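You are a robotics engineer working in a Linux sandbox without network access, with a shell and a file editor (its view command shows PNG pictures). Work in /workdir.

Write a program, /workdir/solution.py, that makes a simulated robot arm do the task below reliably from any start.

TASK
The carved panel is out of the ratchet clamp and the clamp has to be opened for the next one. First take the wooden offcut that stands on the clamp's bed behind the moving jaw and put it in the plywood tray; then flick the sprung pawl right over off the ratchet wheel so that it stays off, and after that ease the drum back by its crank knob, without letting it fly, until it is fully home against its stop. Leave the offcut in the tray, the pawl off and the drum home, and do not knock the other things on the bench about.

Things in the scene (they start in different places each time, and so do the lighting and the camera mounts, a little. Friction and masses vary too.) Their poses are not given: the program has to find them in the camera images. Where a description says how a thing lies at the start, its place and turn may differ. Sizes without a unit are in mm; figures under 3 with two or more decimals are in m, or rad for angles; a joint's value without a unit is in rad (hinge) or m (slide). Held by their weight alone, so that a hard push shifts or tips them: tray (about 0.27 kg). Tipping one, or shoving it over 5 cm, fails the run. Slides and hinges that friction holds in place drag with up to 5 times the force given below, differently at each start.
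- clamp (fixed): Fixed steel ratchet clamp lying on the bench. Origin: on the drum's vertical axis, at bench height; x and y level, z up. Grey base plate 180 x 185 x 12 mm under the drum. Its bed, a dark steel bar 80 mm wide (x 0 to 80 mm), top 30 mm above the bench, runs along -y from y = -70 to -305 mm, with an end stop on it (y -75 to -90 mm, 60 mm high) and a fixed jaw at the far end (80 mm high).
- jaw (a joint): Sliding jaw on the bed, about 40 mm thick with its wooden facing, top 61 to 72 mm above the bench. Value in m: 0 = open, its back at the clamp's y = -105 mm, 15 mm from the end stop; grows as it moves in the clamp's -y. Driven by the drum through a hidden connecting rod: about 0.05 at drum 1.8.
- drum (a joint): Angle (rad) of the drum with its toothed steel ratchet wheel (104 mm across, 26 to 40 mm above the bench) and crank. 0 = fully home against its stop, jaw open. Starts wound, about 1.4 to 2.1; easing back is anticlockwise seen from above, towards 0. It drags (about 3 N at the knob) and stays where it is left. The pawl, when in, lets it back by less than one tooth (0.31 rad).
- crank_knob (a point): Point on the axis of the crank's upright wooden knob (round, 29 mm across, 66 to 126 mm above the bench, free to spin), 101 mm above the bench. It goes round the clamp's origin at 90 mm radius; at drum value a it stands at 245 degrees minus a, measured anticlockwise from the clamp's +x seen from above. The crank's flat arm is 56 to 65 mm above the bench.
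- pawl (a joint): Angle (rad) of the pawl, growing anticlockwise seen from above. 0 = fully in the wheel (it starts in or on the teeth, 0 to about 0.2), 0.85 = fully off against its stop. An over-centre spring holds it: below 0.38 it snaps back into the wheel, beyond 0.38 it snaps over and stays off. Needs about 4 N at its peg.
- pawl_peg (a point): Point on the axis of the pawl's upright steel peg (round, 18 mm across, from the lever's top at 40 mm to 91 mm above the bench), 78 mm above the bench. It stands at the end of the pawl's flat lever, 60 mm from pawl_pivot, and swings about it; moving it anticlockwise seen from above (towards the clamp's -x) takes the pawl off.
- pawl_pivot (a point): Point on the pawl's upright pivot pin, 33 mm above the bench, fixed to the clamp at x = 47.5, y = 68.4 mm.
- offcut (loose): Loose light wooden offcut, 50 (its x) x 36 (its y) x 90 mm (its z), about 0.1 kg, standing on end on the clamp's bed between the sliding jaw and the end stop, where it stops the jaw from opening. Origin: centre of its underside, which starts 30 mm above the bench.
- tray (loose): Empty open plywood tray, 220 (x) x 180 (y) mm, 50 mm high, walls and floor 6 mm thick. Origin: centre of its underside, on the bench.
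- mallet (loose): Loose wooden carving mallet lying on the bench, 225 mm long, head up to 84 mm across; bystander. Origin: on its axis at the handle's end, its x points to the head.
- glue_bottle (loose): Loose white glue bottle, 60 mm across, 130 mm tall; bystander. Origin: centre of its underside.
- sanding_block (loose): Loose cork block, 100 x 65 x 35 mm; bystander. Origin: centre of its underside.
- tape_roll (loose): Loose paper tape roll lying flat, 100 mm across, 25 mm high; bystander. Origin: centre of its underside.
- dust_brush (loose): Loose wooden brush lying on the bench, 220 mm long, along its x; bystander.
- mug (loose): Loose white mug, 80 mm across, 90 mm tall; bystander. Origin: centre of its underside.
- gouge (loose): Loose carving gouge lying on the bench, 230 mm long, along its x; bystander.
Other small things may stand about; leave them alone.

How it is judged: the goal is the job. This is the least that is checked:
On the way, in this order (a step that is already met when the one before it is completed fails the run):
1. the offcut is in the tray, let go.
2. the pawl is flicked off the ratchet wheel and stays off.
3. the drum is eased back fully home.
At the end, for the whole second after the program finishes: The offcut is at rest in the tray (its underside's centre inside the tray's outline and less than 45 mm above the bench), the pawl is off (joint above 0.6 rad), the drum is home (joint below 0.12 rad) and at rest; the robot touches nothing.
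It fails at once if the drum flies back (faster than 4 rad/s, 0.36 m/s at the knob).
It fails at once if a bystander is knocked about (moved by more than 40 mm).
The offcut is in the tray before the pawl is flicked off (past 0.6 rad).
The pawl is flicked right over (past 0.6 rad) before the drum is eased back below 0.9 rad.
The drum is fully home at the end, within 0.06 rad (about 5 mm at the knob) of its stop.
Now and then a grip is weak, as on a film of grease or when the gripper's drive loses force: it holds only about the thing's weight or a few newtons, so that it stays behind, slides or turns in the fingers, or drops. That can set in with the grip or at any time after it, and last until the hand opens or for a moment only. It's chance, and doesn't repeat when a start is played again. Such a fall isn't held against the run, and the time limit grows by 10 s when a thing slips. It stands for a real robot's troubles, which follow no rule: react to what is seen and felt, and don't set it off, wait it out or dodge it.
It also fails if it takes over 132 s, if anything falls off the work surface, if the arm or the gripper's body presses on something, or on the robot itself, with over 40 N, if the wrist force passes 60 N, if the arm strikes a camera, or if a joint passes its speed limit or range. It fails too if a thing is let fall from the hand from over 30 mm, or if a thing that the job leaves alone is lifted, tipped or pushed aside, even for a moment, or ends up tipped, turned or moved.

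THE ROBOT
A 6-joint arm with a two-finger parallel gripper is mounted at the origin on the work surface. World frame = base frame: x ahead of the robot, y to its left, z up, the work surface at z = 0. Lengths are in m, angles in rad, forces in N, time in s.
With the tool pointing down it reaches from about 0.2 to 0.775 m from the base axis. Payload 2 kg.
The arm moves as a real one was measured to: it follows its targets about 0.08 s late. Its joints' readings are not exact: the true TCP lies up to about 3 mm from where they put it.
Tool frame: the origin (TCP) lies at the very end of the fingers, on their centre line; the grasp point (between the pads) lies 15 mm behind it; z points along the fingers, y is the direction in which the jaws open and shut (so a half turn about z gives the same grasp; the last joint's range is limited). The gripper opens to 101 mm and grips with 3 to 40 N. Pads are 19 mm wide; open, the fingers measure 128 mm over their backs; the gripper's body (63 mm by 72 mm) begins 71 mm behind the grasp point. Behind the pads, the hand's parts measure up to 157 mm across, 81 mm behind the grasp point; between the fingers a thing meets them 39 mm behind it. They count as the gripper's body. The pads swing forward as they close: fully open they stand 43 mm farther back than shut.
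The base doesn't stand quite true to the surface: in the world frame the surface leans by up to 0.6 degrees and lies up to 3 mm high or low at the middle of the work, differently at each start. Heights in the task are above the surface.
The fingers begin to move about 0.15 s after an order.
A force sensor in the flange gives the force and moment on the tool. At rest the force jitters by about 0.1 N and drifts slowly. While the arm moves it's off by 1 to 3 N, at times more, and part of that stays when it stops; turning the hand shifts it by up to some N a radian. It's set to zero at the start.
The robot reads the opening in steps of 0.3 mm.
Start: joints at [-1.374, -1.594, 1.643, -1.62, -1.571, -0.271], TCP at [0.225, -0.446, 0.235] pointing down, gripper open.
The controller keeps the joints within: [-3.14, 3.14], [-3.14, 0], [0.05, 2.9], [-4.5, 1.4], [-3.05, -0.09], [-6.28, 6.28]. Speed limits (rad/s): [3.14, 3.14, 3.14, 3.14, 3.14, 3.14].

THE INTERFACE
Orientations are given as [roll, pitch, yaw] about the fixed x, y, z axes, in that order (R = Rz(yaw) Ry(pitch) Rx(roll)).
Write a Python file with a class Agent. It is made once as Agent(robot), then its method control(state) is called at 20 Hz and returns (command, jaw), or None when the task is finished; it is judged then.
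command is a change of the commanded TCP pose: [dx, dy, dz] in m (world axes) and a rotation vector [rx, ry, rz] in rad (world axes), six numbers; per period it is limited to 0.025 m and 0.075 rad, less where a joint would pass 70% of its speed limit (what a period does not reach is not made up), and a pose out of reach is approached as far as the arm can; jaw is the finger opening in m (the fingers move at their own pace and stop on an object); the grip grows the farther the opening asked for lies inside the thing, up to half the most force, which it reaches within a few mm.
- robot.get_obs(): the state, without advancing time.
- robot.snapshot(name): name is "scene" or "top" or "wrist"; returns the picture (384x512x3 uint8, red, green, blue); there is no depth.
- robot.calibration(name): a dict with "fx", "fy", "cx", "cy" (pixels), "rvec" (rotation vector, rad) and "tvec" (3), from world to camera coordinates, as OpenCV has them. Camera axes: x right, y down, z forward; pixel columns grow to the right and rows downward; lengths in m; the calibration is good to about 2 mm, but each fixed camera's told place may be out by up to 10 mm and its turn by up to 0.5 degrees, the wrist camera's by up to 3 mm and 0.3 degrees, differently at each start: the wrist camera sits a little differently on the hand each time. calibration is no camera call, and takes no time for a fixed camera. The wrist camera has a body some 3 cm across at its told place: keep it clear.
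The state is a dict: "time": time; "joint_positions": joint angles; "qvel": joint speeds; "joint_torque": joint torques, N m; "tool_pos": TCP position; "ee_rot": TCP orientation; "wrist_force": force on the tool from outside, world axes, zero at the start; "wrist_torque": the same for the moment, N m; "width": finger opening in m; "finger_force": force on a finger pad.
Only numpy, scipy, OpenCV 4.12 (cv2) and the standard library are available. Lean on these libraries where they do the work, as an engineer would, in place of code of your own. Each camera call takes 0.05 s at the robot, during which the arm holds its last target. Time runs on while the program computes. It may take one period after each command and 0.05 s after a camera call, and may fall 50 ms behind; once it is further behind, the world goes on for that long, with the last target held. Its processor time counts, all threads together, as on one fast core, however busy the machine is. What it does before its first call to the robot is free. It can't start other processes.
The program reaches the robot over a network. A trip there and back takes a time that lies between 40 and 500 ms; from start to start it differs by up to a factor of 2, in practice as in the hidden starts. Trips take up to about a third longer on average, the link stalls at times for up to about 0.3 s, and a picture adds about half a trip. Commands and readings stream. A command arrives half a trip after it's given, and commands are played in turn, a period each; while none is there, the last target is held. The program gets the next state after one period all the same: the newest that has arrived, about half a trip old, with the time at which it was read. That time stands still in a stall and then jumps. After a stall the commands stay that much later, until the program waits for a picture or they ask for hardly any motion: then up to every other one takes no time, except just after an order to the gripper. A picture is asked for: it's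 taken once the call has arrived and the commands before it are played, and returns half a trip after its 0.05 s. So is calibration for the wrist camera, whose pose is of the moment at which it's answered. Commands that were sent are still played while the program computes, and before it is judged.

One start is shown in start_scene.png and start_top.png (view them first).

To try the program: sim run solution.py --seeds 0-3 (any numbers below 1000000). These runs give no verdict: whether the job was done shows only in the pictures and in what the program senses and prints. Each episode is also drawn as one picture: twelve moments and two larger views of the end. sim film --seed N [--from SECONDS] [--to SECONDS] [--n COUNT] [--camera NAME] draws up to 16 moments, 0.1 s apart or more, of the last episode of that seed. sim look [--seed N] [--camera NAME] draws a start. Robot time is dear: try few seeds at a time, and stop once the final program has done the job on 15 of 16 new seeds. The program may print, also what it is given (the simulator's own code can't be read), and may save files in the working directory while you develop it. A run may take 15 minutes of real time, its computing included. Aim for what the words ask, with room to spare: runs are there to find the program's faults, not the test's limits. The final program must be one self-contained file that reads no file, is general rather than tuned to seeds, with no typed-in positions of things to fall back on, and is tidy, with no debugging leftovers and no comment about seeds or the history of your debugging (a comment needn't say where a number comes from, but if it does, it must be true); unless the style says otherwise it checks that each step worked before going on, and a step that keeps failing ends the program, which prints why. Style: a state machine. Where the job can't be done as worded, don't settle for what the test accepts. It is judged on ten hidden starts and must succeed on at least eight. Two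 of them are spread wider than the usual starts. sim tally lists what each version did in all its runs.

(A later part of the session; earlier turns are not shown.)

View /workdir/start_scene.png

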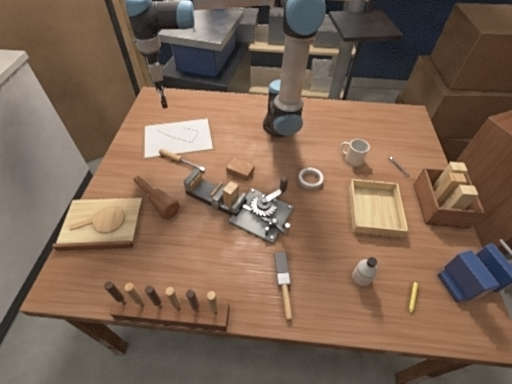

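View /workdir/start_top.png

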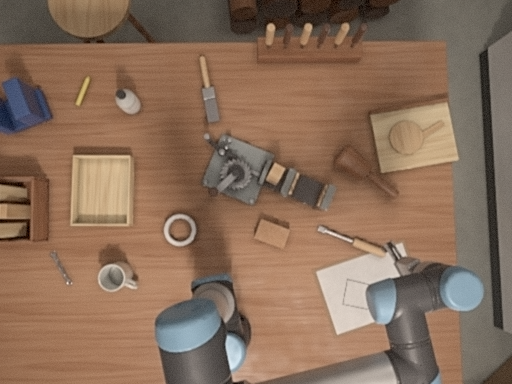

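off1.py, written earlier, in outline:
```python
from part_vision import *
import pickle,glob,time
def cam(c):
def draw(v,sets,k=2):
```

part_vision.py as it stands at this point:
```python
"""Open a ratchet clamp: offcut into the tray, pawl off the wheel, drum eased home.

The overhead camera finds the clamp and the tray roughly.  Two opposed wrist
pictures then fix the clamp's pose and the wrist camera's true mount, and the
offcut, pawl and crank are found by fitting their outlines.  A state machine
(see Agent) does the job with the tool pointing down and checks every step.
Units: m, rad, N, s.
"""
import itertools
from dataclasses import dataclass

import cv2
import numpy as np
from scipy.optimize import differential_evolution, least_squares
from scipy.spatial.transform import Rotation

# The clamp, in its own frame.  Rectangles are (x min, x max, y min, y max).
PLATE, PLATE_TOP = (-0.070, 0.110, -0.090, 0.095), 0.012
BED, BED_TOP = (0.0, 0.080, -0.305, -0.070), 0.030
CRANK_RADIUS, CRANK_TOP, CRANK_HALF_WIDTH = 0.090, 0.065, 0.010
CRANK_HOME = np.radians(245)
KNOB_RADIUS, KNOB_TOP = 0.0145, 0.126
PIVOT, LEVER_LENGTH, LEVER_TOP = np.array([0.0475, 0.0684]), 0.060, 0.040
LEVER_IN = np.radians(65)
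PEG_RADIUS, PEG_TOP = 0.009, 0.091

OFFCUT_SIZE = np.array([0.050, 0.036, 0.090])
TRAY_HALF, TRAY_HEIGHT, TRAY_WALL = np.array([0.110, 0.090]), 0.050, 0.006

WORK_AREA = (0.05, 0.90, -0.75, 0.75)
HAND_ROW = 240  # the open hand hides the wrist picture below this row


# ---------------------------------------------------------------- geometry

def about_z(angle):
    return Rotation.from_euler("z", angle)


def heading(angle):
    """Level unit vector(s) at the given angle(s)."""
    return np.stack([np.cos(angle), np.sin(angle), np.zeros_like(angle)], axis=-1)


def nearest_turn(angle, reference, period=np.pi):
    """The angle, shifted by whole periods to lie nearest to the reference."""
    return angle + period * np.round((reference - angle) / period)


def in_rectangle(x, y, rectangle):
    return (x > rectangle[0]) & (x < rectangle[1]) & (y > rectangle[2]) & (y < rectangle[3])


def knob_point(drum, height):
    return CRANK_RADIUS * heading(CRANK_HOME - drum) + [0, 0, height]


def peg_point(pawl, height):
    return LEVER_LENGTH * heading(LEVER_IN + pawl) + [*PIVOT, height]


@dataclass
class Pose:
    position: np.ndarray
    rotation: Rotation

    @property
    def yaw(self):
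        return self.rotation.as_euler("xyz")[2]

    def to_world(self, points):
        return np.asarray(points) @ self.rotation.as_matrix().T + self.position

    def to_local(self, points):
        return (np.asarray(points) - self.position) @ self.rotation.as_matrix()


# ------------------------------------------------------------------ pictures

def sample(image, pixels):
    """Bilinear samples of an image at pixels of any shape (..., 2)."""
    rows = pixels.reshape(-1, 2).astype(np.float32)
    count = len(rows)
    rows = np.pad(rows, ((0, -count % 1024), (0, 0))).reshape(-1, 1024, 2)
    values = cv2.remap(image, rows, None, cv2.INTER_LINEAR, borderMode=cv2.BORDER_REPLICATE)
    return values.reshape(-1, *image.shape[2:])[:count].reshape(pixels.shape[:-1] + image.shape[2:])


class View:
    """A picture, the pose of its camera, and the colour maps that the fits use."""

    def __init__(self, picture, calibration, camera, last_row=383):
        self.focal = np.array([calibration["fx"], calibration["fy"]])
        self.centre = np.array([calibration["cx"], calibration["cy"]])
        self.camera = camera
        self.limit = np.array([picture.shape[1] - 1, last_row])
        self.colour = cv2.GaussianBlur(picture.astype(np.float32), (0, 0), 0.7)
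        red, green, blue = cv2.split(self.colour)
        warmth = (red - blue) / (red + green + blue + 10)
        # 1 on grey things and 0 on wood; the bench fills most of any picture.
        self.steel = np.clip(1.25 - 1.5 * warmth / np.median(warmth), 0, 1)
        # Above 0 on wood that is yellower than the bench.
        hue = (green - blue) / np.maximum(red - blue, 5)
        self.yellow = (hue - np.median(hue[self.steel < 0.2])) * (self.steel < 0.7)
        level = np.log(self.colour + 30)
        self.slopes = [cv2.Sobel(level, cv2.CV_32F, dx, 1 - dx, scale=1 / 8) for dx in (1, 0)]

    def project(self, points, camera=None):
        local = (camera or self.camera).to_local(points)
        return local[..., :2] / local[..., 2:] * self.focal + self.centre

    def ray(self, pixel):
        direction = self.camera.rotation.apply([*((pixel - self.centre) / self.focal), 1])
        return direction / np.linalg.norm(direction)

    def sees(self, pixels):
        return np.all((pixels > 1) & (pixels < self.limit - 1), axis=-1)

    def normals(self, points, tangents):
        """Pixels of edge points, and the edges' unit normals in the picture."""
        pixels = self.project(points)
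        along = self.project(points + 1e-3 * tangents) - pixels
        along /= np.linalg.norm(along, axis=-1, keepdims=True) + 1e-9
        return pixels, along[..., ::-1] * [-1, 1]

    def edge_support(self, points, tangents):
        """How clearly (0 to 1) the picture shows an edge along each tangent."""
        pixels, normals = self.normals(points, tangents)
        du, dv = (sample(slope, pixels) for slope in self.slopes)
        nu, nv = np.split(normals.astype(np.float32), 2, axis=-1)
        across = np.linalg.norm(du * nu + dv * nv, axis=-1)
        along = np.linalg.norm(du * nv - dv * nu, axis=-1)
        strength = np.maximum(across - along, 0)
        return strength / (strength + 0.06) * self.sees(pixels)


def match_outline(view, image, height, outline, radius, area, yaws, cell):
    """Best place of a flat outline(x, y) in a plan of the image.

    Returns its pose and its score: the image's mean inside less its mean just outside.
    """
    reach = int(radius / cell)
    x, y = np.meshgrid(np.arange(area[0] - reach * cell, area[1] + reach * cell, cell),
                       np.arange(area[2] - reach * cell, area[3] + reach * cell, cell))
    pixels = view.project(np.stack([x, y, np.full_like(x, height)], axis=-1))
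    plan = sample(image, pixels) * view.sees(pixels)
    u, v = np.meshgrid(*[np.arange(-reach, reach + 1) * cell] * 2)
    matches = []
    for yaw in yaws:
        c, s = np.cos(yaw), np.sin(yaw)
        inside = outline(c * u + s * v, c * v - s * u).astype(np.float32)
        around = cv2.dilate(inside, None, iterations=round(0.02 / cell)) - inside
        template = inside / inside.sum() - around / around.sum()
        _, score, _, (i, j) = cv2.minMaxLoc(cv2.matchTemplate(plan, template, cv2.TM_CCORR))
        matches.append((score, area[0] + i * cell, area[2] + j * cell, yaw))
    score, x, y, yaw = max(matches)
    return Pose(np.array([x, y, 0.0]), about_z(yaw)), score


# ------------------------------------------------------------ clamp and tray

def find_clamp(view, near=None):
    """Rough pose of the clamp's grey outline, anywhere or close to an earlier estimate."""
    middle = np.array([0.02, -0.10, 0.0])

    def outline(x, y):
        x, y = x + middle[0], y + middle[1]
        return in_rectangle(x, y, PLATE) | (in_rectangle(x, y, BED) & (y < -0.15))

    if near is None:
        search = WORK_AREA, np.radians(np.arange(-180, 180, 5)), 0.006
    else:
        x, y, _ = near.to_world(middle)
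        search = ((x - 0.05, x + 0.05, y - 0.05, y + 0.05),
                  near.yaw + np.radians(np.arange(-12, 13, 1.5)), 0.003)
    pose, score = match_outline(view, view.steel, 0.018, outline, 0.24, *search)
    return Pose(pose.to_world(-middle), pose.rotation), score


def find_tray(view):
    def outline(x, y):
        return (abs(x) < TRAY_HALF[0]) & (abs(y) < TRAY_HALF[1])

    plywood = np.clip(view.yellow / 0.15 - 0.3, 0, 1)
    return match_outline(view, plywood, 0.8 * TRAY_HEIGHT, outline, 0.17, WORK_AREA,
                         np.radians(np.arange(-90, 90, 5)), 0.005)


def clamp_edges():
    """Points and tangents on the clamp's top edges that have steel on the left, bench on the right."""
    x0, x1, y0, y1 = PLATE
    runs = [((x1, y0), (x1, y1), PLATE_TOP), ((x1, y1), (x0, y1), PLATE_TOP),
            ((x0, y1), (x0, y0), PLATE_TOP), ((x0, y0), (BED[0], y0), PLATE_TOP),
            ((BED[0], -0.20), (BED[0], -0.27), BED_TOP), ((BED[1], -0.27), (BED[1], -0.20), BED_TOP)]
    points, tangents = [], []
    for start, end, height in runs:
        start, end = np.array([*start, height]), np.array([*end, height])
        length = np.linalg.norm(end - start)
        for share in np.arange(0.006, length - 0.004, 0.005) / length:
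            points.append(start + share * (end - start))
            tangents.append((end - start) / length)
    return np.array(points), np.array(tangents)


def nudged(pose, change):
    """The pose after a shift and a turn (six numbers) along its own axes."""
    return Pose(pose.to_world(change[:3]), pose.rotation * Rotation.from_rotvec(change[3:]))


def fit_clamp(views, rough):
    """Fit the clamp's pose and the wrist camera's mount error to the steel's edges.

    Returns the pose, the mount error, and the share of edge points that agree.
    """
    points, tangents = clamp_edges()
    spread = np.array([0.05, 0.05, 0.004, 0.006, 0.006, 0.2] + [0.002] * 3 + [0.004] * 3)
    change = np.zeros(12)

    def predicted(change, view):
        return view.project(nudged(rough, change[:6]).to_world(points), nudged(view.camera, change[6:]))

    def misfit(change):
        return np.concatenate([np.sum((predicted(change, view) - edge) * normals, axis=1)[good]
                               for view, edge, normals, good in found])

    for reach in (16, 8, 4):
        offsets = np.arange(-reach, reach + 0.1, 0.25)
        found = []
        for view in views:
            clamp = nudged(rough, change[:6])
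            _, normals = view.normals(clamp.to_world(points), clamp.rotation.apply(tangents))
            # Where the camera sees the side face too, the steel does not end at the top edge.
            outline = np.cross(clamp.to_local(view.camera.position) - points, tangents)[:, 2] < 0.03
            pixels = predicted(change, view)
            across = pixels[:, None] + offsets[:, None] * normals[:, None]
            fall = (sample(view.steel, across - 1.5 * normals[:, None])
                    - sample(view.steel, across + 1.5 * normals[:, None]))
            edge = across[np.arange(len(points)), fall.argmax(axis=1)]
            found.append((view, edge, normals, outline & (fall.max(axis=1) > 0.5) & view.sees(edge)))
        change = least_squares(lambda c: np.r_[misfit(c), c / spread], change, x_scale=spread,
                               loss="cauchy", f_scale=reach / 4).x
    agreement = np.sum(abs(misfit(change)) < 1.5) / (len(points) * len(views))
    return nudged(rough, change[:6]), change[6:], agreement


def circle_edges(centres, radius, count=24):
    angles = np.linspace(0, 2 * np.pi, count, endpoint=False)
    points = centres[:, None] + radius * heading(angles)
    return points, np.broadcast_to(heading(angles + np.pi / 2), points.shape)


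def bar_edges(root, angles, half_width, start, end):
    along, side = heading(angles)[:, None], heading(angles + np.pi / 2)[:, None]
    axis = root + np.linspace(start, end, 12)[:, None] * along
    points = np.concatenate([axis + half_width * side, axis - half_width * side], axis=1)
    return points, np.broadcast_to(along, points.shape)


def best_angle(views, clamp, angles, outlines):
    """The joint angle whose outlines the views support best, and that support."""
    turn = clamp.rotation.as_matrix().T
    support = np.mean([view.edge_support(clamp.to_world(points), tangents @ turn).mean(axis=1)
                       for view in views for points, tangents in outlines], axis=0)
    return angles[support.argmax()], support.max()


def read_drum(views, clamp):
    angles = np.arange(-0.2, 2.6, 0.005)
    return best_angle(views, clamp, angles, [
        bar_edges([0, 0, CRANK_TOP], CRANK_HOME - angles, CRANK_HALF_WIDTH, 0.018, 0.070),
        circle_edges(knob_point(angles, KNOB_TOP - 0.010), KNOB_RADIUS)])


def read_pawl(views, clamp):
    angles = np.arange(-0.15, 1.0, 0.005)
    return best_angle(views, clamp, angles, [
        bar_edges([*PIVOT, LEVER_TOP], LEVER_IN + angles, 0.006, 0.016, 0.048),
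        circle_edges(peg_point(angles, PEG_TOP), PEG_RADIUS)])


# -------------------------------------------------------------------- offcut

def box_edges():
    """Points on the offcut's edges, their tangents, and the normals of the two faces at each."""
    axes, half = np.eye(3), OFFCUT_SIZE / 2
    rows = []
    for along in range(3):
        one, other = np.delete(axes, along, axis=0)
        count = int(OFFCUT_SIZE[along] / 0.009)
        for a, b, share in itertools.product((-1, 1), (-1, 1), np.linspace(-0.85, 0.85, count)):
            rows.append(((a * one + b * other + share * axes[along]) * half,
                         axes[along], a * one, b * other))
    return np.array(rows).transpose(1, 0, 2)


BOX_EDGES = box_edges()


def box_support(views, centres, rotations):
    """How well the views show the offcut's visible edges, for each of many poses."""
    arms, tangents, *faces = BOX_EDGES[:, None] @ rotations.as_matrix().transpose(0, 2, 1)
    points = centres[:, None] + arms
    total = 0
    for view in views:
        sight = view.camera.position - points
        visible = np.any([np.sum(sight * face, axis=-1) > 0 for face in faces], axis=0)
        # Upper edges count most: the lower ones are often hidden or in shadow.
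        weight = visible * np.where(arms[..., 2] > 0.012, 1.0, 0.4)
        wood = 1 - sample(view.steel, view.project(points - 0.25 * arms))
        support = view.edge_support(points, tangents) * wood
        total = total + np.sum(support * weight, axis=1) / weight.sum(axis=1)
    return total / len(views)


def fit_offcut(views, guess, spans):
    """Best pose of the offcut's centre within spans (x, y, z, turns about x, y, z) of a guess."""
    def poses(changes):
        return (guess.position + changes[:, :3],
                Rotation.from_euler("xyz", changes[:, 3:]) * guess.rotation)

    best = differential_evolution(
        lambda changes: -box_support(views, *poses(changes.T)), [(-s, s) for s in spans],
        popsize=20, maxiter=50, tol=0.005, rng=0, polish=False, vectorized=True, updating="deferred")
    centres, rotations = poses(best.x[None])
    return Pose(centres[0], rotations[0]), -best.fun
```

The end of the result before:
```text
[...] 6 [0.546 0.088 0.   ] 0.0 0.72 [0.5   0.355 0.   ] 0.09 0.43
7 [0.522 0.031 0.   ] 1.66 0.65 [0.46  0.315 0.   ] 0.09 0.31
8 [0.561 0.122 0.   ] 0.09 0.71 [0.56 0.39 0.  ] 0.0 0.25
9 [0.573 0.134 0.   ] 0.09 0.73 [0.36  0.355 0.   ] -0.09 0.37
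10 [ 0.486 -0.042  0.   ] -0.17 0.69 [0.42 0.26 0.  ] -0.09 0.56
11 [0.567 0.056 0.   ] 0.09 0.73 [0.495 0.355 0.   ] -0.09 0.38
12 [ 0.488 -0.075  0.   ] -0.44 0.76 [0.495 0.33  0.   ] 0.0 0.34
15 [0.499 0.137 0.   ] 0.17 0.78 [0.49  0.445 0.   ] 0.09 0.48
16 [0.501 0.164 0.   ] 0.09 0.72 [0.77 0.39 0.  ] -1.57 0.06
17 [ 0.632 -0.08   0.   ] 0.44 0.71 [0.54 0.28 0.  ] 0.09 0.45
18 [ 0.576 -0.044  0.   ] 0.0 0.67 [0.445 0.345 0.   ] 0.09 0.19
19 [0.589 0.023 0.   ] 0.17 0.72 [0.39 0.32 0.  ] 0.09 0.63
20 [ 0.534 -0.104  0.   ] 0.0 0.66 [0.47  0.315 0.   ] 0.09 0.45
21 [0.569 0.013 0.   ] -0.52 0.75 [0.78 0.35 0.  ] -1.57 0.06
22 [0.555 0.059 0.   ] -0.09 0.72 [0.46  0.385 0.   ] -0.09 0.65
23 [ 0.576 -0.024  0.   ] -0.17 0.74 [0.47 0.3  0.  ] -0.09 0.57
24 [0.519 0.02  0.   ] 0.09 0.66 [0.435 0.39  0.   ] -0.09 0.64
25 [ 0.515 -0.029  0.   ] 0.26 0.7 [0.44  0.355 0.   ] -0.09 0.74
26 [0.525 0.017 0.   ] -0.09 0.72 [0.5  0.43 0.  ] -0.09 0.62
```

```bash
cd /workdir; cat > off2.py <<'E'
from off1 import *
D=pickle.load(open('data/p0.pk','rb'));c=D['top'][0]
rows=[]
for i in (7,8,16,18,21):
    im=cv2.imread(f'pics/look_{i}.png');v=View(im[...,::-1],c,cam(c))
    g=lambda a:cv2.cvtColor(np.clip(a*255,0,255).astype('uint8'),cv2.COLOR_GRAY2BGR)
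    r,gg,b=cv2.split(np.log(v.colour+1))
    y=2*gg-r-b; y=(y-np.median(y))
    rows.append(np.hstack([im,g(v.steel),g(v.yellow*2+.3),g(y*4+.3)])[30:300])
cv2.imwrite('m.png',np.vstack(rows))
E
python3 off2.py
```

View /workdir/m.png

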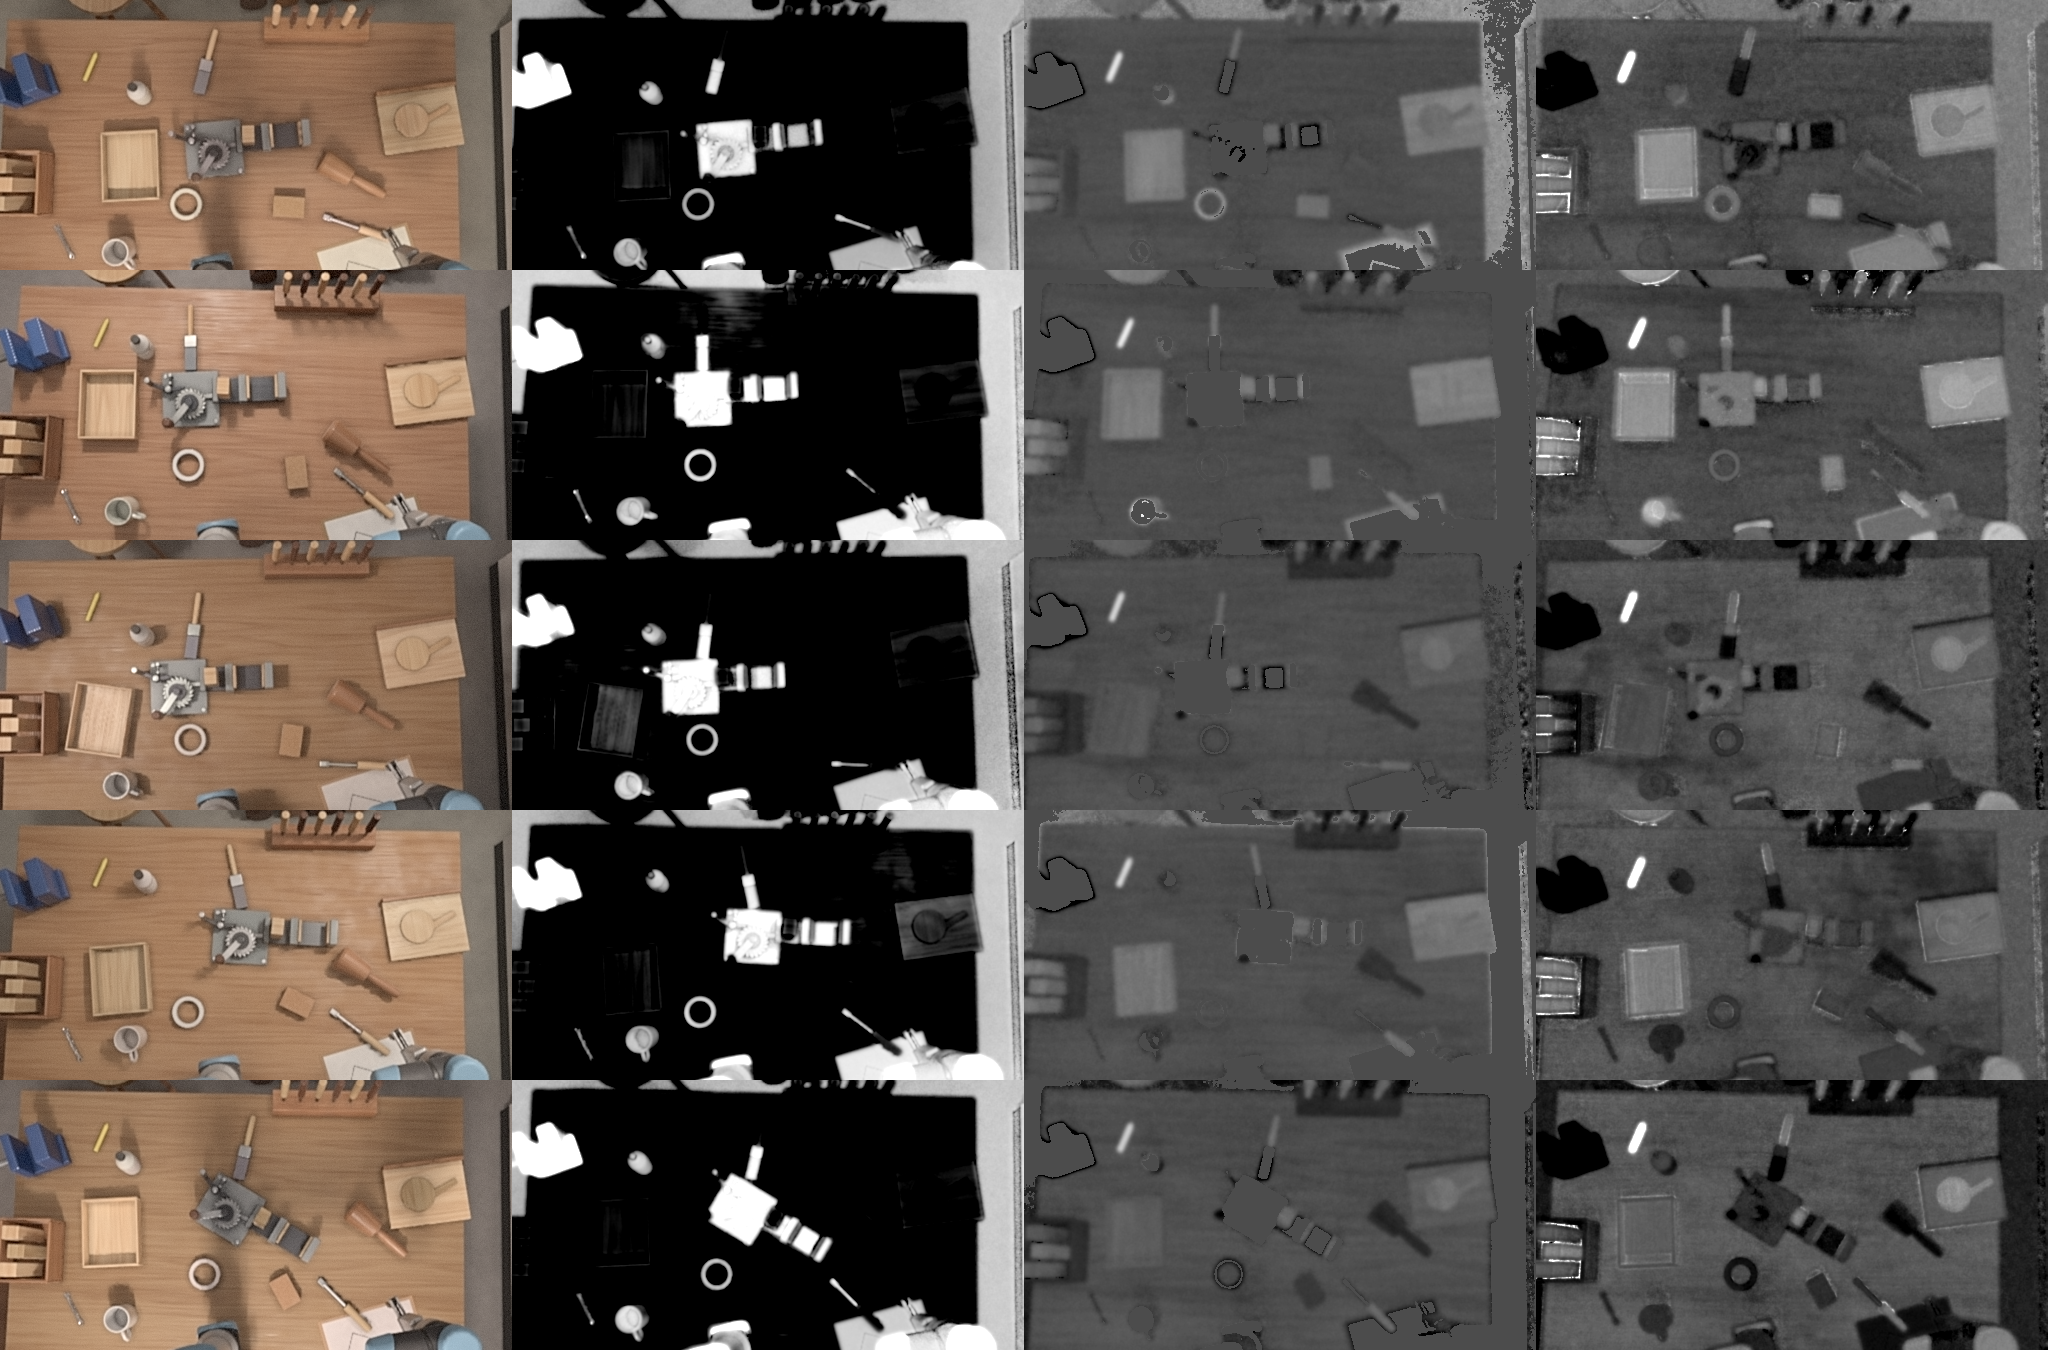

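```bash
cd /workdir; for s in $(seq 24 59); do sim look --seed $s --camera top >/dev/null; done; python3 - <<'E'
s=open('part_vision.py').read()
s=s.replace('''        around = cv2.dilate(inside, None, iterations=round(0.02 / cell)) - inside
''','''        around = (cv2.dilate(inside, None, iterations=round(0.015 / cell)) > 0) & (inside == 0)
''').replace("template = inside / inside.sum() - around / around.sum()","template = np.float32(inside / inside.sum() - around / around.sum())")
s=s.replace('''        return in_rectangle(x, y, PLATE) | (in_rectangle(x, y, BED) & (y < -0.15))''','''        return in_rectangle(x, y, PLATE) + 2.5 * (in_rectangle(x, y, BED) & (y < -0.15))''')
a=s.index('def find_tray');b=s.index('def clamp_edges')
s=s[:a]+'''def find_tray(view):
    """Pose of the tray, from its rim: a thin bright line of wood."""
    def rim(x, y):
        return abs(np.maximum(abs(x) - TRAY_HALF[0], abs(y) - TRAY_HALF[1]) + TRAY_WALL / 2) < 0.004

    ridge = cv2.morphologyEx(np.log(view.colour[..., 1] + 10), cv2.MORPH_TOPHAT, np.ones((5, 5)))
    lines = np.clip(ridge / 0.12, 0, 1) * (1 - view.steel) * (view.yellow > -0.05)
    return match_outline(view, lines, TRAY_HEIGHT, rim, 0.165, WORK_AREA,
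                         np.radians(np.arange(-90, 90, 3)), 0.004)


'''+s[b:]
open('part_vision.py','w').write(s)
E
cat > off2.py <<'E'
from off1 import *
import part_vision as pv
D=pickle.load(open('data/p0.pk','rb'));c=D['top'][0]
ims=[]
for i in list(range(1,13))+list(range(15,63)):
    im=cv2.imread(f'pics/look_{i}.png');v=View(im[...,::-1],c,cam(c));t=time.time()
    cl,s=find_clamp(v);tr,s2=find_tray(v);t=time.time()-t
    u=v.project(tr.position+[0,0,.05]).astype(int);im2=im.copy();im2[u[1]-25:u[1]+25,u[0]-45:u[0]+45]=100;im2[u[1]-45:u[1]+45,u[0]-20:u[0]+20]=100
    im2[u[1]-45:u[1]+45,max(u[0]-45,0):u[0]+45]=100
    s3=find_tray(View(im2[...,::-1],c,cam(c)))[1]
    print(i,cl.position.round(3),round(cl.yaw,2),round(s,2),tr.position.round(3),round(tr.yaw,2),round(s2,2),round(s3,2),round(t,2))
    for p in v.project(np.r_[cl.to_world(clamp_edges()[0]),tr.to_world([[a*.11,b*.09,.05] for a in (-1,0,1) for b in (-1,0,1)])]): cv2.circle(im,tuple(p.astype(int).tolist()),1,(0,255,0),-1)
    ims.append(im[80:280,40:380])
cv2.imwrite('m.png',np.vstack([np.hstack(ims[k*6:k*6+6]) for k in range(10)]))
E
python3 off2.py
```

View /workdir/m.png

```text
1 [0.588 0.138 0.   ] -0.17 0.66 [0.442 0.418 0.   ] -0.16 0.47 0.17 0.42
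2 [0.595 0.011 0.   ] 0.17 0.7 [0.462 0.282 0.   ] 0.0 0.5 0.17 0.4
3 [ 0.591 -0.106  0.   ] 0.09 0.62 [0.41  0.306 0.   ] -0.16 0.37 0.3 0.26
4 [ 0.549 -0.088  0.   ] 0.09 0.65 [0.614 0.334 0.   ] 0.0 0.31 0.27 0.31
5 [ 0.579 -0.069  0.   ] 0.35 0.65 [0.582 0.31  0.   ] 0.0 0.45 0.27 0.45
6 [0.549 0.083 0.   ] -0.09 0.68 [0.502 0.35  0.   ] 0.05 0.56 0.28 0.31
7 [0.501 0.044 0.   ] 0.09 0.59 [0.462 0.306 0.   ] 0.05 0.52 0.28 0.45
8 [0.561 0.116 0.   ] 0.09 0.64 [0.566 0.382 0.   ] 0.0 0.56 0.22 0.47
9 [0.582 0.13  0.   ] 0.0 0.69 [0.37 0.35 0.  ] -0.1 0.6 0.16 0.45
10 [ 0.489 -0.042  0.   ] -0.26 0.62 [0.426 0.258 0.   ] -0.1 0.46 0.3 0.47
11 [0.567 0.05  0.   ] 0.09 0.67 [0.498 0.346 0.   ] -0.05 0.45 0.27 0.48
12 [ 0.482 -0.075  0.   ] -0.44 0.69 [0.498 0.322 0.   ] 0.0 0.63 0.19 0.46
15 [0.499 0.131 0.   ] 0.17 0.69 [0.498 0.434 0.   ] 0.0 0.49 0.19 0.44
16 [0.51 0.16 0.  ] 0.0 0.63 [0.426 0.402 0.   ] -0.1 0.33 0.19 0.39
17 [ 0.626 -0.086  0.   ] 0.44 0.66 [0.55  0.266 0.   ] 0.0 0.6 0.3 0.26
18 [ 0.573 -0.043  0.   ] -0.09 0.65 [0.454 0.338 0.   ] 0.1 0.5 0.21 0.24
19 [0.583 0.017 0.   ] 0.17 0.69 [0.398 0.31  0.   ] 0.05 0.45 0.28 0.25
20 [ 0.531 -0.103  0.   ] -0.09 0.57 [0.474 0.314 0.   ] 0.0 0.5 0.3 0.27
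21 [0.563 0.007 0.   ] -0.52 0.69 [0.506 0.366 0.   ] 0.0 0.44 0.2 0.27
22 [0.558 0.054 0.   ] -0.17 0.66 [0.466 0.374 0.   ] 0.0 0.48 0.25 0.26
23 [ 0.576 -0.024  0.   ] -0.17 0.68 [0.478 0.29  0.   ] -0.1 0.63 0.23 0.26
24 [0.513 0.02  0.   ] 0.09 0.6 [0.45  0.382 0.   ] -0.1 0.54 0.26 0.25
25 [ 0.523 -0.031  0.   ] 0.17 0.62 [0.45 0.35 0.  ] -0.16 0.46 0.26 0.38
26 [0.528 0.012 0.   ] -0.17 0.67 [0.51  0.418 0.   ] -0.05 0.52 0.3 0.34
27 [0.569 0.037 0.   ] 0.26 0.63 [0.414 0.674 0.   ] -1.57 0.32 0.28 0.26
28 [0.529 0.065 0.   ] 0.17 0.63 [0.482 0.398 0.   ] 0.16 0.42 0.27 0.25
29 [ 0.603 -0.043  0.   ] -0.09 0.67 [0.526 0.414 0.   ] -0.05 0.45 0.3 0.32
30 [ 0.546 -0.018  0.   ] -0.17 0.7 [0.562 0.398 0.   ] 0.0 0.38 0.3 0.46
31 [0.534 0.052 0.   ] 0.61 0.66 [0.534 0.398 0.   ] -0.1 0.43 0.15 0.26
32 [ 0.615 -0.052  0.   ] 0.09 0.61 [0.466 0.33  0.   ] 0.05 0.44 0.26 0.27
33 [ 0.471 -0.024  0.   ] -0.26 0.68 [0.434 0.402 0.   ] 0.05 0.4 0.27 0.28
34 [ 0.623 -0.023  0.   ] 0.26 0.63 [0.518 0.386 0.   ] 0.1 0.58 0.16 0.49
35 [ 0.609 -0.04   0.   ] 0.09 0.61 [0.49  0.342 0.   ] 0.05 0.28 0.15 0.4
36 [0.521 0.041 0.   ] -0.35 0.63 [0.418 0.418 0.   ] -0.16 0.45 0.14 0.26
37 [ 0.552 -0.024  0.   ] -0.17 0.62 [0.478 0.33  0.   ] 0.0 0.56 0.17 0.24
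38 [ 0.62  -0.074  0.   ] 0.44 0.56 [0.57  0.262 0.   ] -0.1 0.63 0.3 0.24
39 [0.601 0.017 0.   ] 0.17 0.63 [0.462 0.298 0.   ] -0.05 0.55 0.28 0.24
40 [ 0.569 -0.019  0.   ] -0.35 0.66 [0.478 0.354 0.   ] 0.05 0.43 0.35 0.32
41 [ 0.606 -0.104  0.   ] 0.0 0.61 [0.434 0.366 0.   ] -0.16 0.57 0.29 0.26
42 [0.584 0.046 0.   ] 0.44 0.68 [0.538 0.41  0.   ] 0.05 0.54 0.27 0.29
43 [0.567 0.014 0.   ] 0.09 0.61 [0.426 0.29  0.   ] 0.0 0.44 0.22 0.25
44 [0.6   0.064 0.   ] 0.61 0.49 [0.586 0.398 0.   ] -0.1 0.43 0.18 0.26
45 [0.639 0.03  0.   ] -0.26 0.64 [0.57  0.318 0.   ] -0.16 0.62 0.25 0.26
46 [ 0.548 -0.08   0.   ] 0.44 0.59 [0.426 0.25  0.   ] 0.1 0.57 0.29 0.26
47 [ 0.573 -0.051  0.   ] 0.35 0.63 [0.546 0.402 0.   ] 0.0 0.43 0.25 0.41
48 [0.617 0.007 0.   ] 0.26 0.63 [0.41  0.334 0.   ] 0.1 0.53 0.19 0.25
49 [0.614 0.022 0.   ] 0.44 0.64 [0.446 0.326 0.   ] 0.0 0.46 0.3 0.25
50 [0.588 0.054 0.   ] -0.17 0.65 [0.398 0.294 0.   ] 0.1 0.5 0.16 0.25
51 [0.584 0.076 0.   ] 0.44 0.68 [0.542 0.362 0.   ] -0.16 0.4 0.15 0.25
52 [ 0.629 -0.107  0.   ] 0.26 0.55 [0.57  0.358 0.   ] 0.05 0.39 0.28 0.25
53 [0.576 0.1   0.   ] 0.7 0.63 [0.438 0.386 0.   ] -0.16 0.59 0.2 0.25
54 [ 0.497 -0.037  0.   ] -0.35 0.69 [0.45  0.378 0.   ] 0.1 0.47 0.23 0.25
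55 [0.522 0.054 0.   ] -0.17 0.66 [0.494 0.35  0.   ] 0.0 0.63 0.16 0.26
56 [ 0.534 -0.002  0.   ] 0.0 0.69 [0.522 0.434 0.   ] -0.05 0.5 0.14 0.26
57 [ 0.613 -0.055  0.   ] 0.17 0.59 [0.602 0.298 0.   ] 0.05 0.51 0.29 0.26
58 [ 0.614 -0.153  0.   ] -0.44 0.66 [0.462 0.382 0.   ] 0.0 0.53 0.14 0.26
59 [ 0.541 -0.133  0.   ] 0.17 0.64 [0.478 0.414 0.   ] 0.05 0.48 0.19 0.26
60 [0.573 0.045 0.   ] 0.35 0.67 [0.446 0.338 0.   ] 0.05 0.47 0.28 0.26
61 [ 0.449 -0.037  0.   ] -0.35 0.53 [0.402 0.354 0.   ] -0.1 0.36 0.18 0.25
62 [0.582 0.042 0.   ] -0.17 0.62 [0.366 0.41  0.   ] 0.05 0.5 0.23 0.27
```

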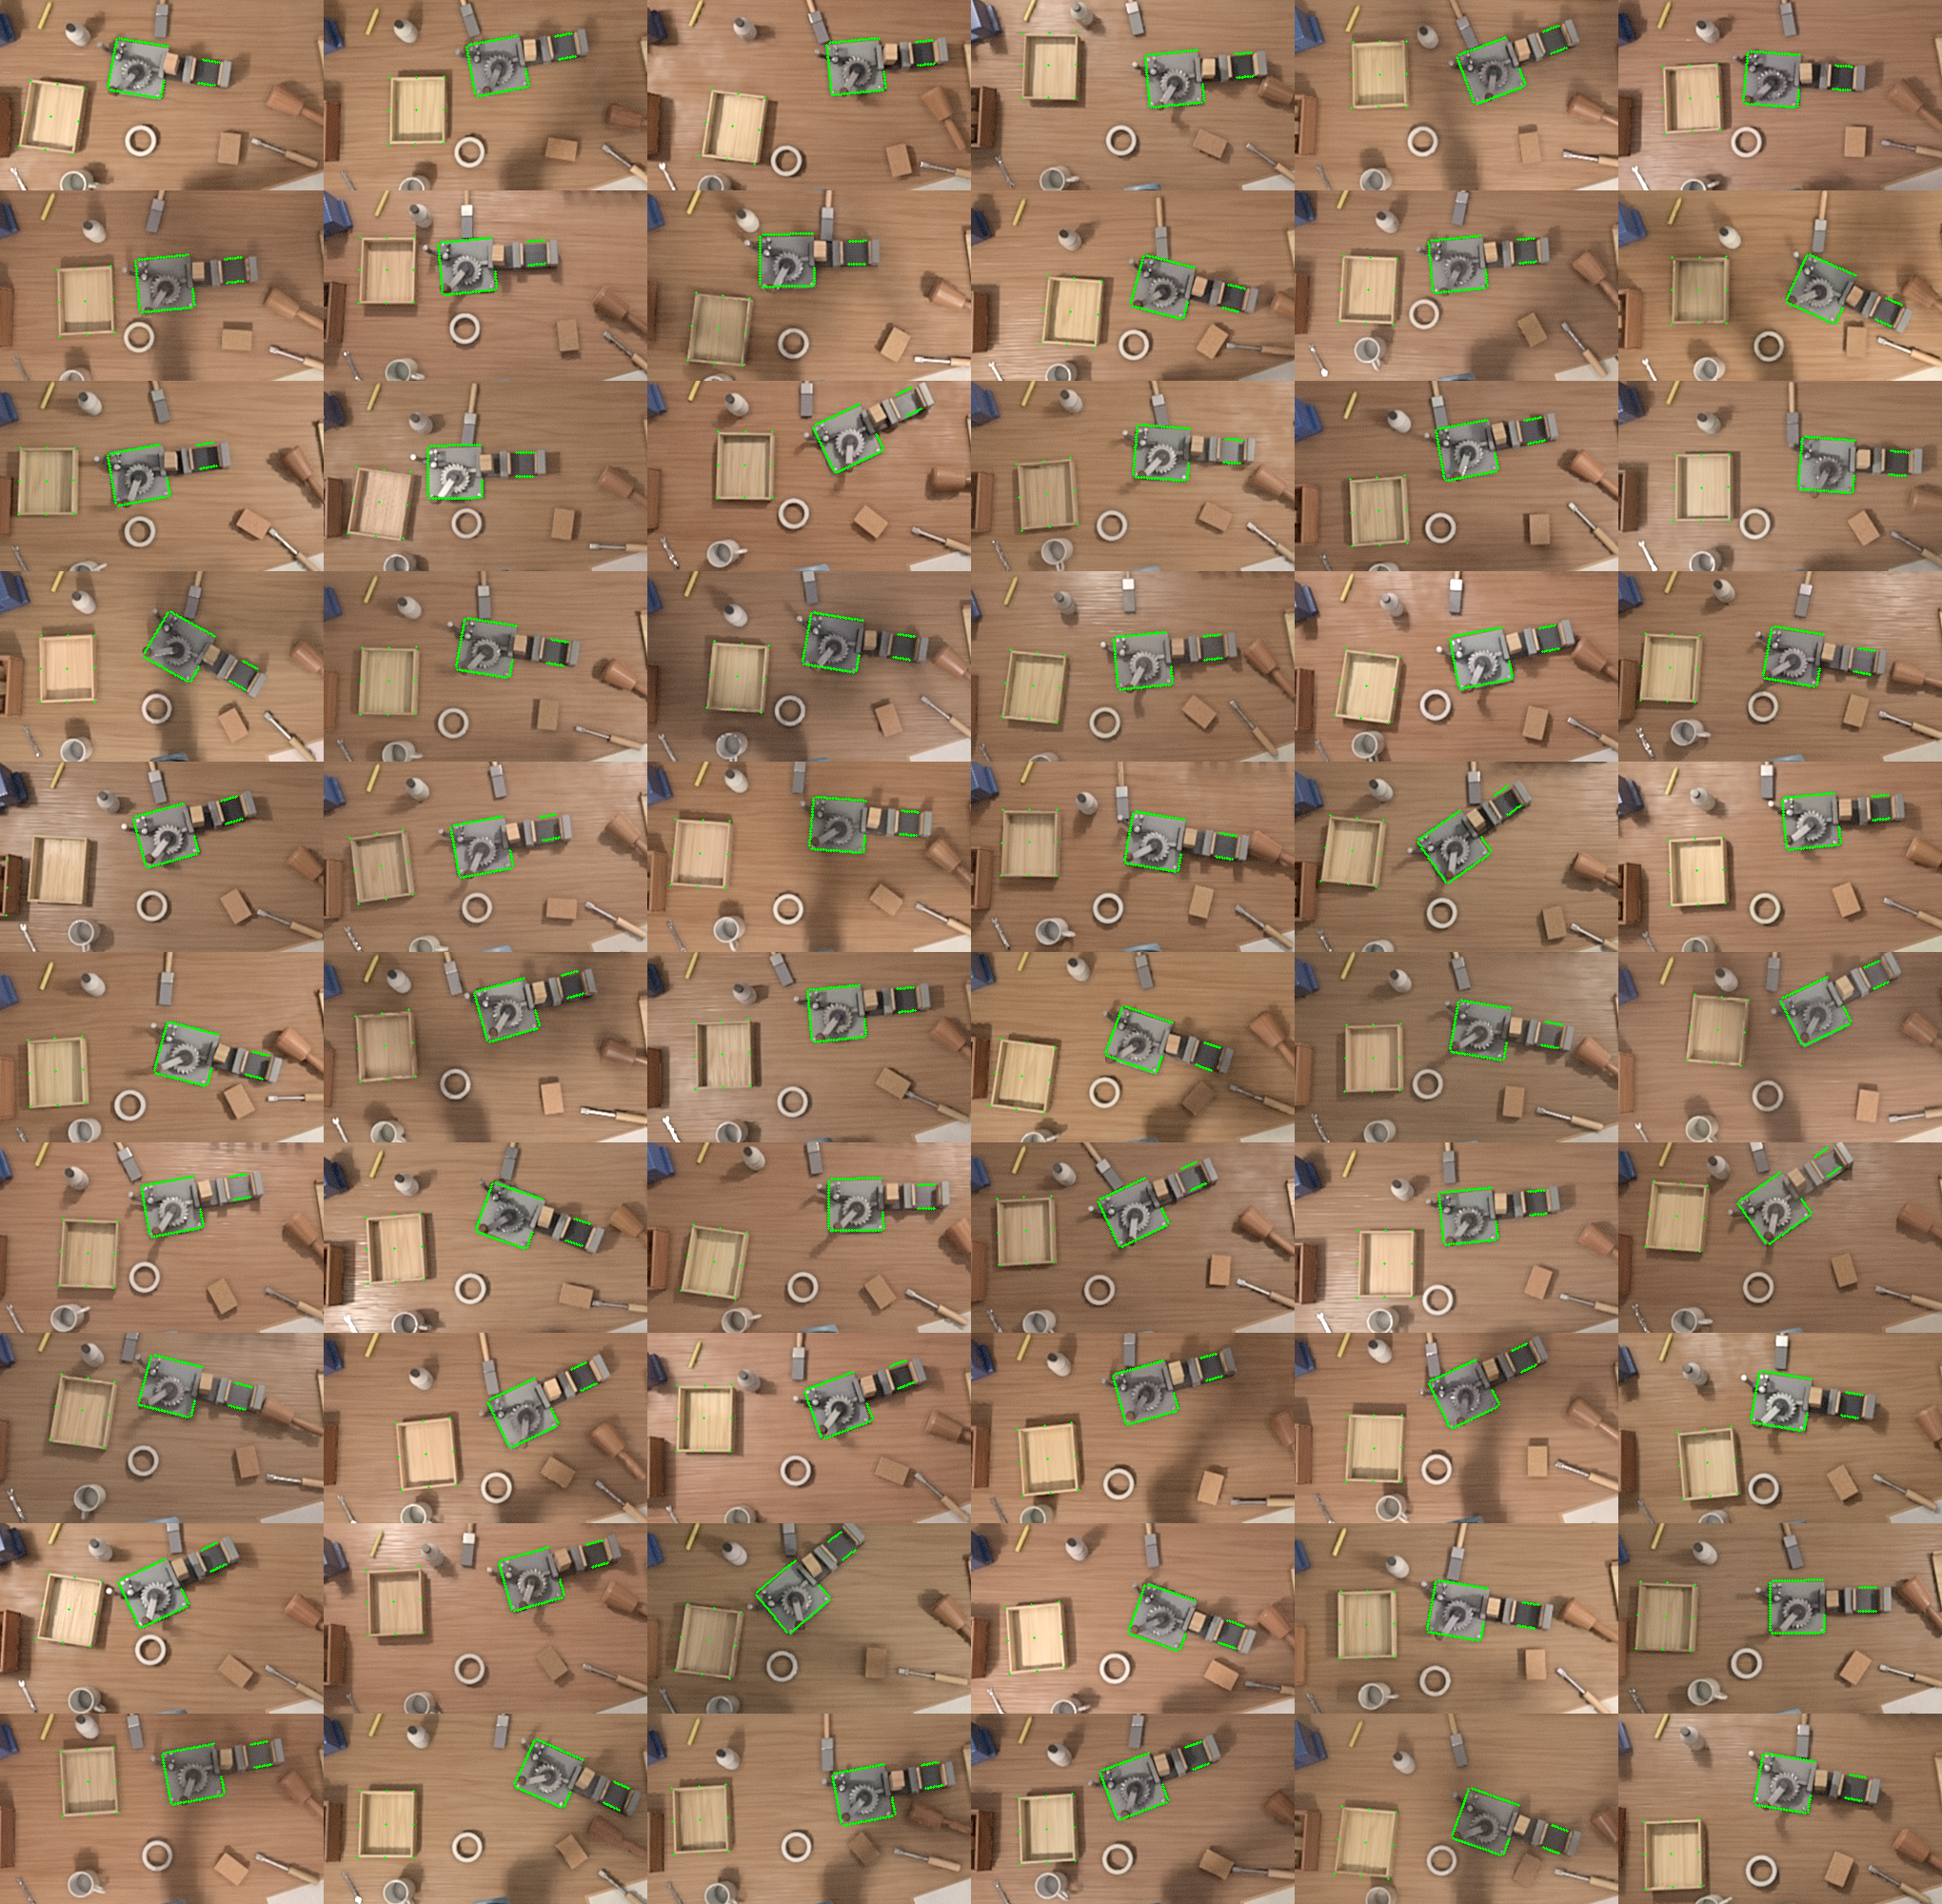

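```bash
cd /workdir; cat > off3.py <<'E'
from off1 import *
D=pickle.load(open('data/p0.pk','rb'));c=D['top'][0]
def rim(x, y): return abs(np.maximum(abs(x) - TRAY_HALF[0], abs(y) - TRAY_HALF[1]) + TRAY_WALL / 2) < 0.004
def maps(v):
    g=np.log(v.colour[...,1]+10)
    ridge=cv2.morphologyEx(g,cv2.MORPH_TOPHAT,np.ones((5,5)))
    r3=cv2.morphologyEx(g,cv2.MORPH_TOPHAT,np.ones((4,4)))
    b=np.log(v.colour[...,1]+10); rel=b-np.median(b[v.steel<.2])
    y=v.yellow>-.05; w=v.steel<.6
    return [np.clip(ridge/.12,0,1)*w*y, np.clip(ridge/.12,0,1)*w*y*np.clip(rel/.15+.7,0,1),np.clip(ridge/.2,0,1)*w*np.clip(rel/.15+.7,0,1),np.clip(ridge/.12,0,1)*w*np.clip(v.yellow/.04+.7,0,1),np.clip(ridge/.08,0,1)*w*np.clip(v.yellow/.04+.7,0,1)*np.clip(rel/.15+1,0,1)]
out=[]
for i in list(range(1,13))+list(range(15,63)):
    im=cv2.imread(f'pics/look_{i}.png');v=View(im[...,::-1],c,cam(c));row=[]
    for m in maps(v):
        m=m.astype('f')
        tr,s=match_outline(v,m,.05,rim,.165,(.3,.7,.2,.5),np.radians(np.arange(-15,16,3)),.004)
        u=v.project(tr.position+[0,0,.05]).astype(int);m[u[1]-42:u[1]+42,max(u[0]-36,0):u[0]+36]=0
        row.append((s,match_outline(v,m,.05,rim,.165,WORK_AREA,np.radians(np.arange(-90,90,3)),.004)[1]))
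    out.append(row)
o=np.array(out)
for k in range(o.shape[1]): print(k,np.sort(o[:,k,0])[:5].round(2),o[:,k,1].max().round(2),np.sort(o[:,k,0]/o[:,k,1])[:6].round(2))
E
python3 off3.py
```

```text
0 [0.27 0.33 0.33 0.36 0.38] 0.35 [1.03 1.2  1.32 1.34 1.41 1.51]
1 [0.29 0.36 0.36 0.37 0.39] 0.33 [1.25 1.41 1.54 1.75 1.81 1.85]
2 [0.19 0.25 0.27 0.3  0.32] 0.31 [0.82 1.04 1.11 1.21 1.21 1.21]
3 [0.28 0.33 0.34 0.36 0.38] 0.24 [1.97 2.   2.01 2.18 2.19 2.3 ]
4 [0.34 0.36 0.41 0.42 0.43] 0.25 [1.66 1.79 2.23 2.34 2.37 2.38]
```

```bash
cd /workdir; sed -i 's|lines = np.clip(ridge / 0.12, 0, 1) \* (1 - view.steel) \* (view.yellow > -0.05)|lines = np.clip(ridge / 0.12, 0, 1) * (view.steel < 0.6) * np.clip(view.yellow / 0.04 + 0.9, 0, 1)|' part_vision.py; grep -n "lines =" part_vision.py; cat part_vision.py part_agent.py part_debug.py > dbg.py; sim run dbg.py --seeds 0-2
```

```text
186:    lines = np.clip(ridge / 0.12, 0, 1) * (view.steel < 0.6) * np.clip(view.yellow / 0.04 + 0.9, 0, 1)
seed 0: ran (67.93 s, 0.53 s of it while the program computed)
  peaks (forces smoothed over 0.04 s; joint_speed as a share of its limit): {'wrist_N': 46.74, 'joint_speed': 0.56}
  printed:
       0.8 s  0.6599907279014587 0.5214390754699707 [0.442 0.418 0.   ] -> measure_clamp
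       8.5 s  0.83 [-0.0005 -0.0004  0.0003  0.0036  0.0023  0.0008] [0.5755 0.1379 0.0024] -0.16 1.77 0.54 0.05 0.54 0.72 -> pick
      15.1 s  0.0497 22.093304693698883 -> place
      24.5 s  True -> flick
      32.2 s  0.76 0.65 (np.float64(1.7300000000000018), np.float32(0.5412898)) -> ease
    0.07 0.5 0.0284 19.8
    0.06 0.4 0.0284 19.8
    0.05 0.1 0.0284 19.8
    0.04 0.2 0.0284 19.8
    0.03 0.4 0.0284 19.8
    0.02 0.3 0.0284 19.8
    0.01 0.1 0.0284 19.8
    0.00 0.5 0.0284 19.8
    -0.01 0.5 0.0284 19.8
    -0.02 0.7 0.0284 19.8
    -0.03 -4.8 0.0284 20.3
    -0.04 -10.9 0.0284 20.9
    -0.05 -16.7 0.0284 21.6
      66.0 s  (np.float64(1.6653345369377348e-16), np.float32(0.5830707)) (np.float64(0.7700000000000008), np.float32(0.6145899)) -> end
    /workdir/data/r_3627.pk
seed 1: ran (64.06 s, 0.18 s of it while the program computed)
  peaks (forces smoothed over 0.04 s; joint_speed as a share of its limit): {'wrist_N': 48.42, 'joint_speed': 0.52}
  printed:
       0.7 s  0.6830224990844727 0.5557068586349487 [0.454 0.302 0.   ] -> measure_clamp
       7.8 s  0.82 [-0.0001  0.0003 -0.0001  0.0033  0.0059  0.0008] [ 0.5995  0.0152 -0.0007] 0.15 1.71 0.54 0.01 0.46 0.67 -> pick
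      13.8 s  0.0497 21.343440413475037 -> place
      23.1 s  True -> flick
      30.6 s  0.75 0.58 (np.float64(1.6750000000000018), np.float32(0.5444391)) -> ease
    0.07 -0.2 0.0284 19.2
    0.06 -0.2 0.0284 19.2
    0.05 -0.4 0.0284 19.3
    0.04 -0.5 0.0284 19.3
    0.03 -0.3 0.0284 19.3
    0.02 -0.3 0.0284 19.3
    0.01 -0.5 0.0284 19.3
    0.00 -0.7 0.0284 19.3
    -0.01 -1.5 0.0284 19.3
    -0.02 -3.6 0.0284 19.4
    -0.03 -10.5 0.0284 20.1
    -0.04 -17.4 0.0284 20.7
      62.2 s  (np.float64(0.005000000000000171), np.float32(0.642856)) (np.float64(0.7400000000000008), np.float32(0.57819366)) -> end
    /workdir/data/r_3440.pk
seed 2: ran (18.73 s, 0.32 s of it while the program computed)
  peaks (forces smoothed over 0.04 s; joint_speed as a share of its limit): {'wrist_N': 3.61, 'joint_speed': 0.46}
  printed:
       0.8 s  0.5538353323936462 0.4862150549888611 [0.406 0.31  0.   ] -> measure_clamp
       7.3 s  0.81 [-0.0013 -0.0012 -0.0008  0.0019  0.0004  0.0004] [ 0.5846 -0.1009 -0.0015] 0.11 1.79 0.62 0.05 0.62 0.65 -> pick
      13.1 s  0.038056 0.0 -> place
      17.2 s  lost -> end
    /workdir/data/r_3378.pk
seed 0 drawn, picture: /workdir/pics/film_7_0.png
seed 1 drawn, picture: /workdir/pics/film_7_1.png
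seed 2 drawn, picture: /workdir/pics/film_7_2.png
3 run
```

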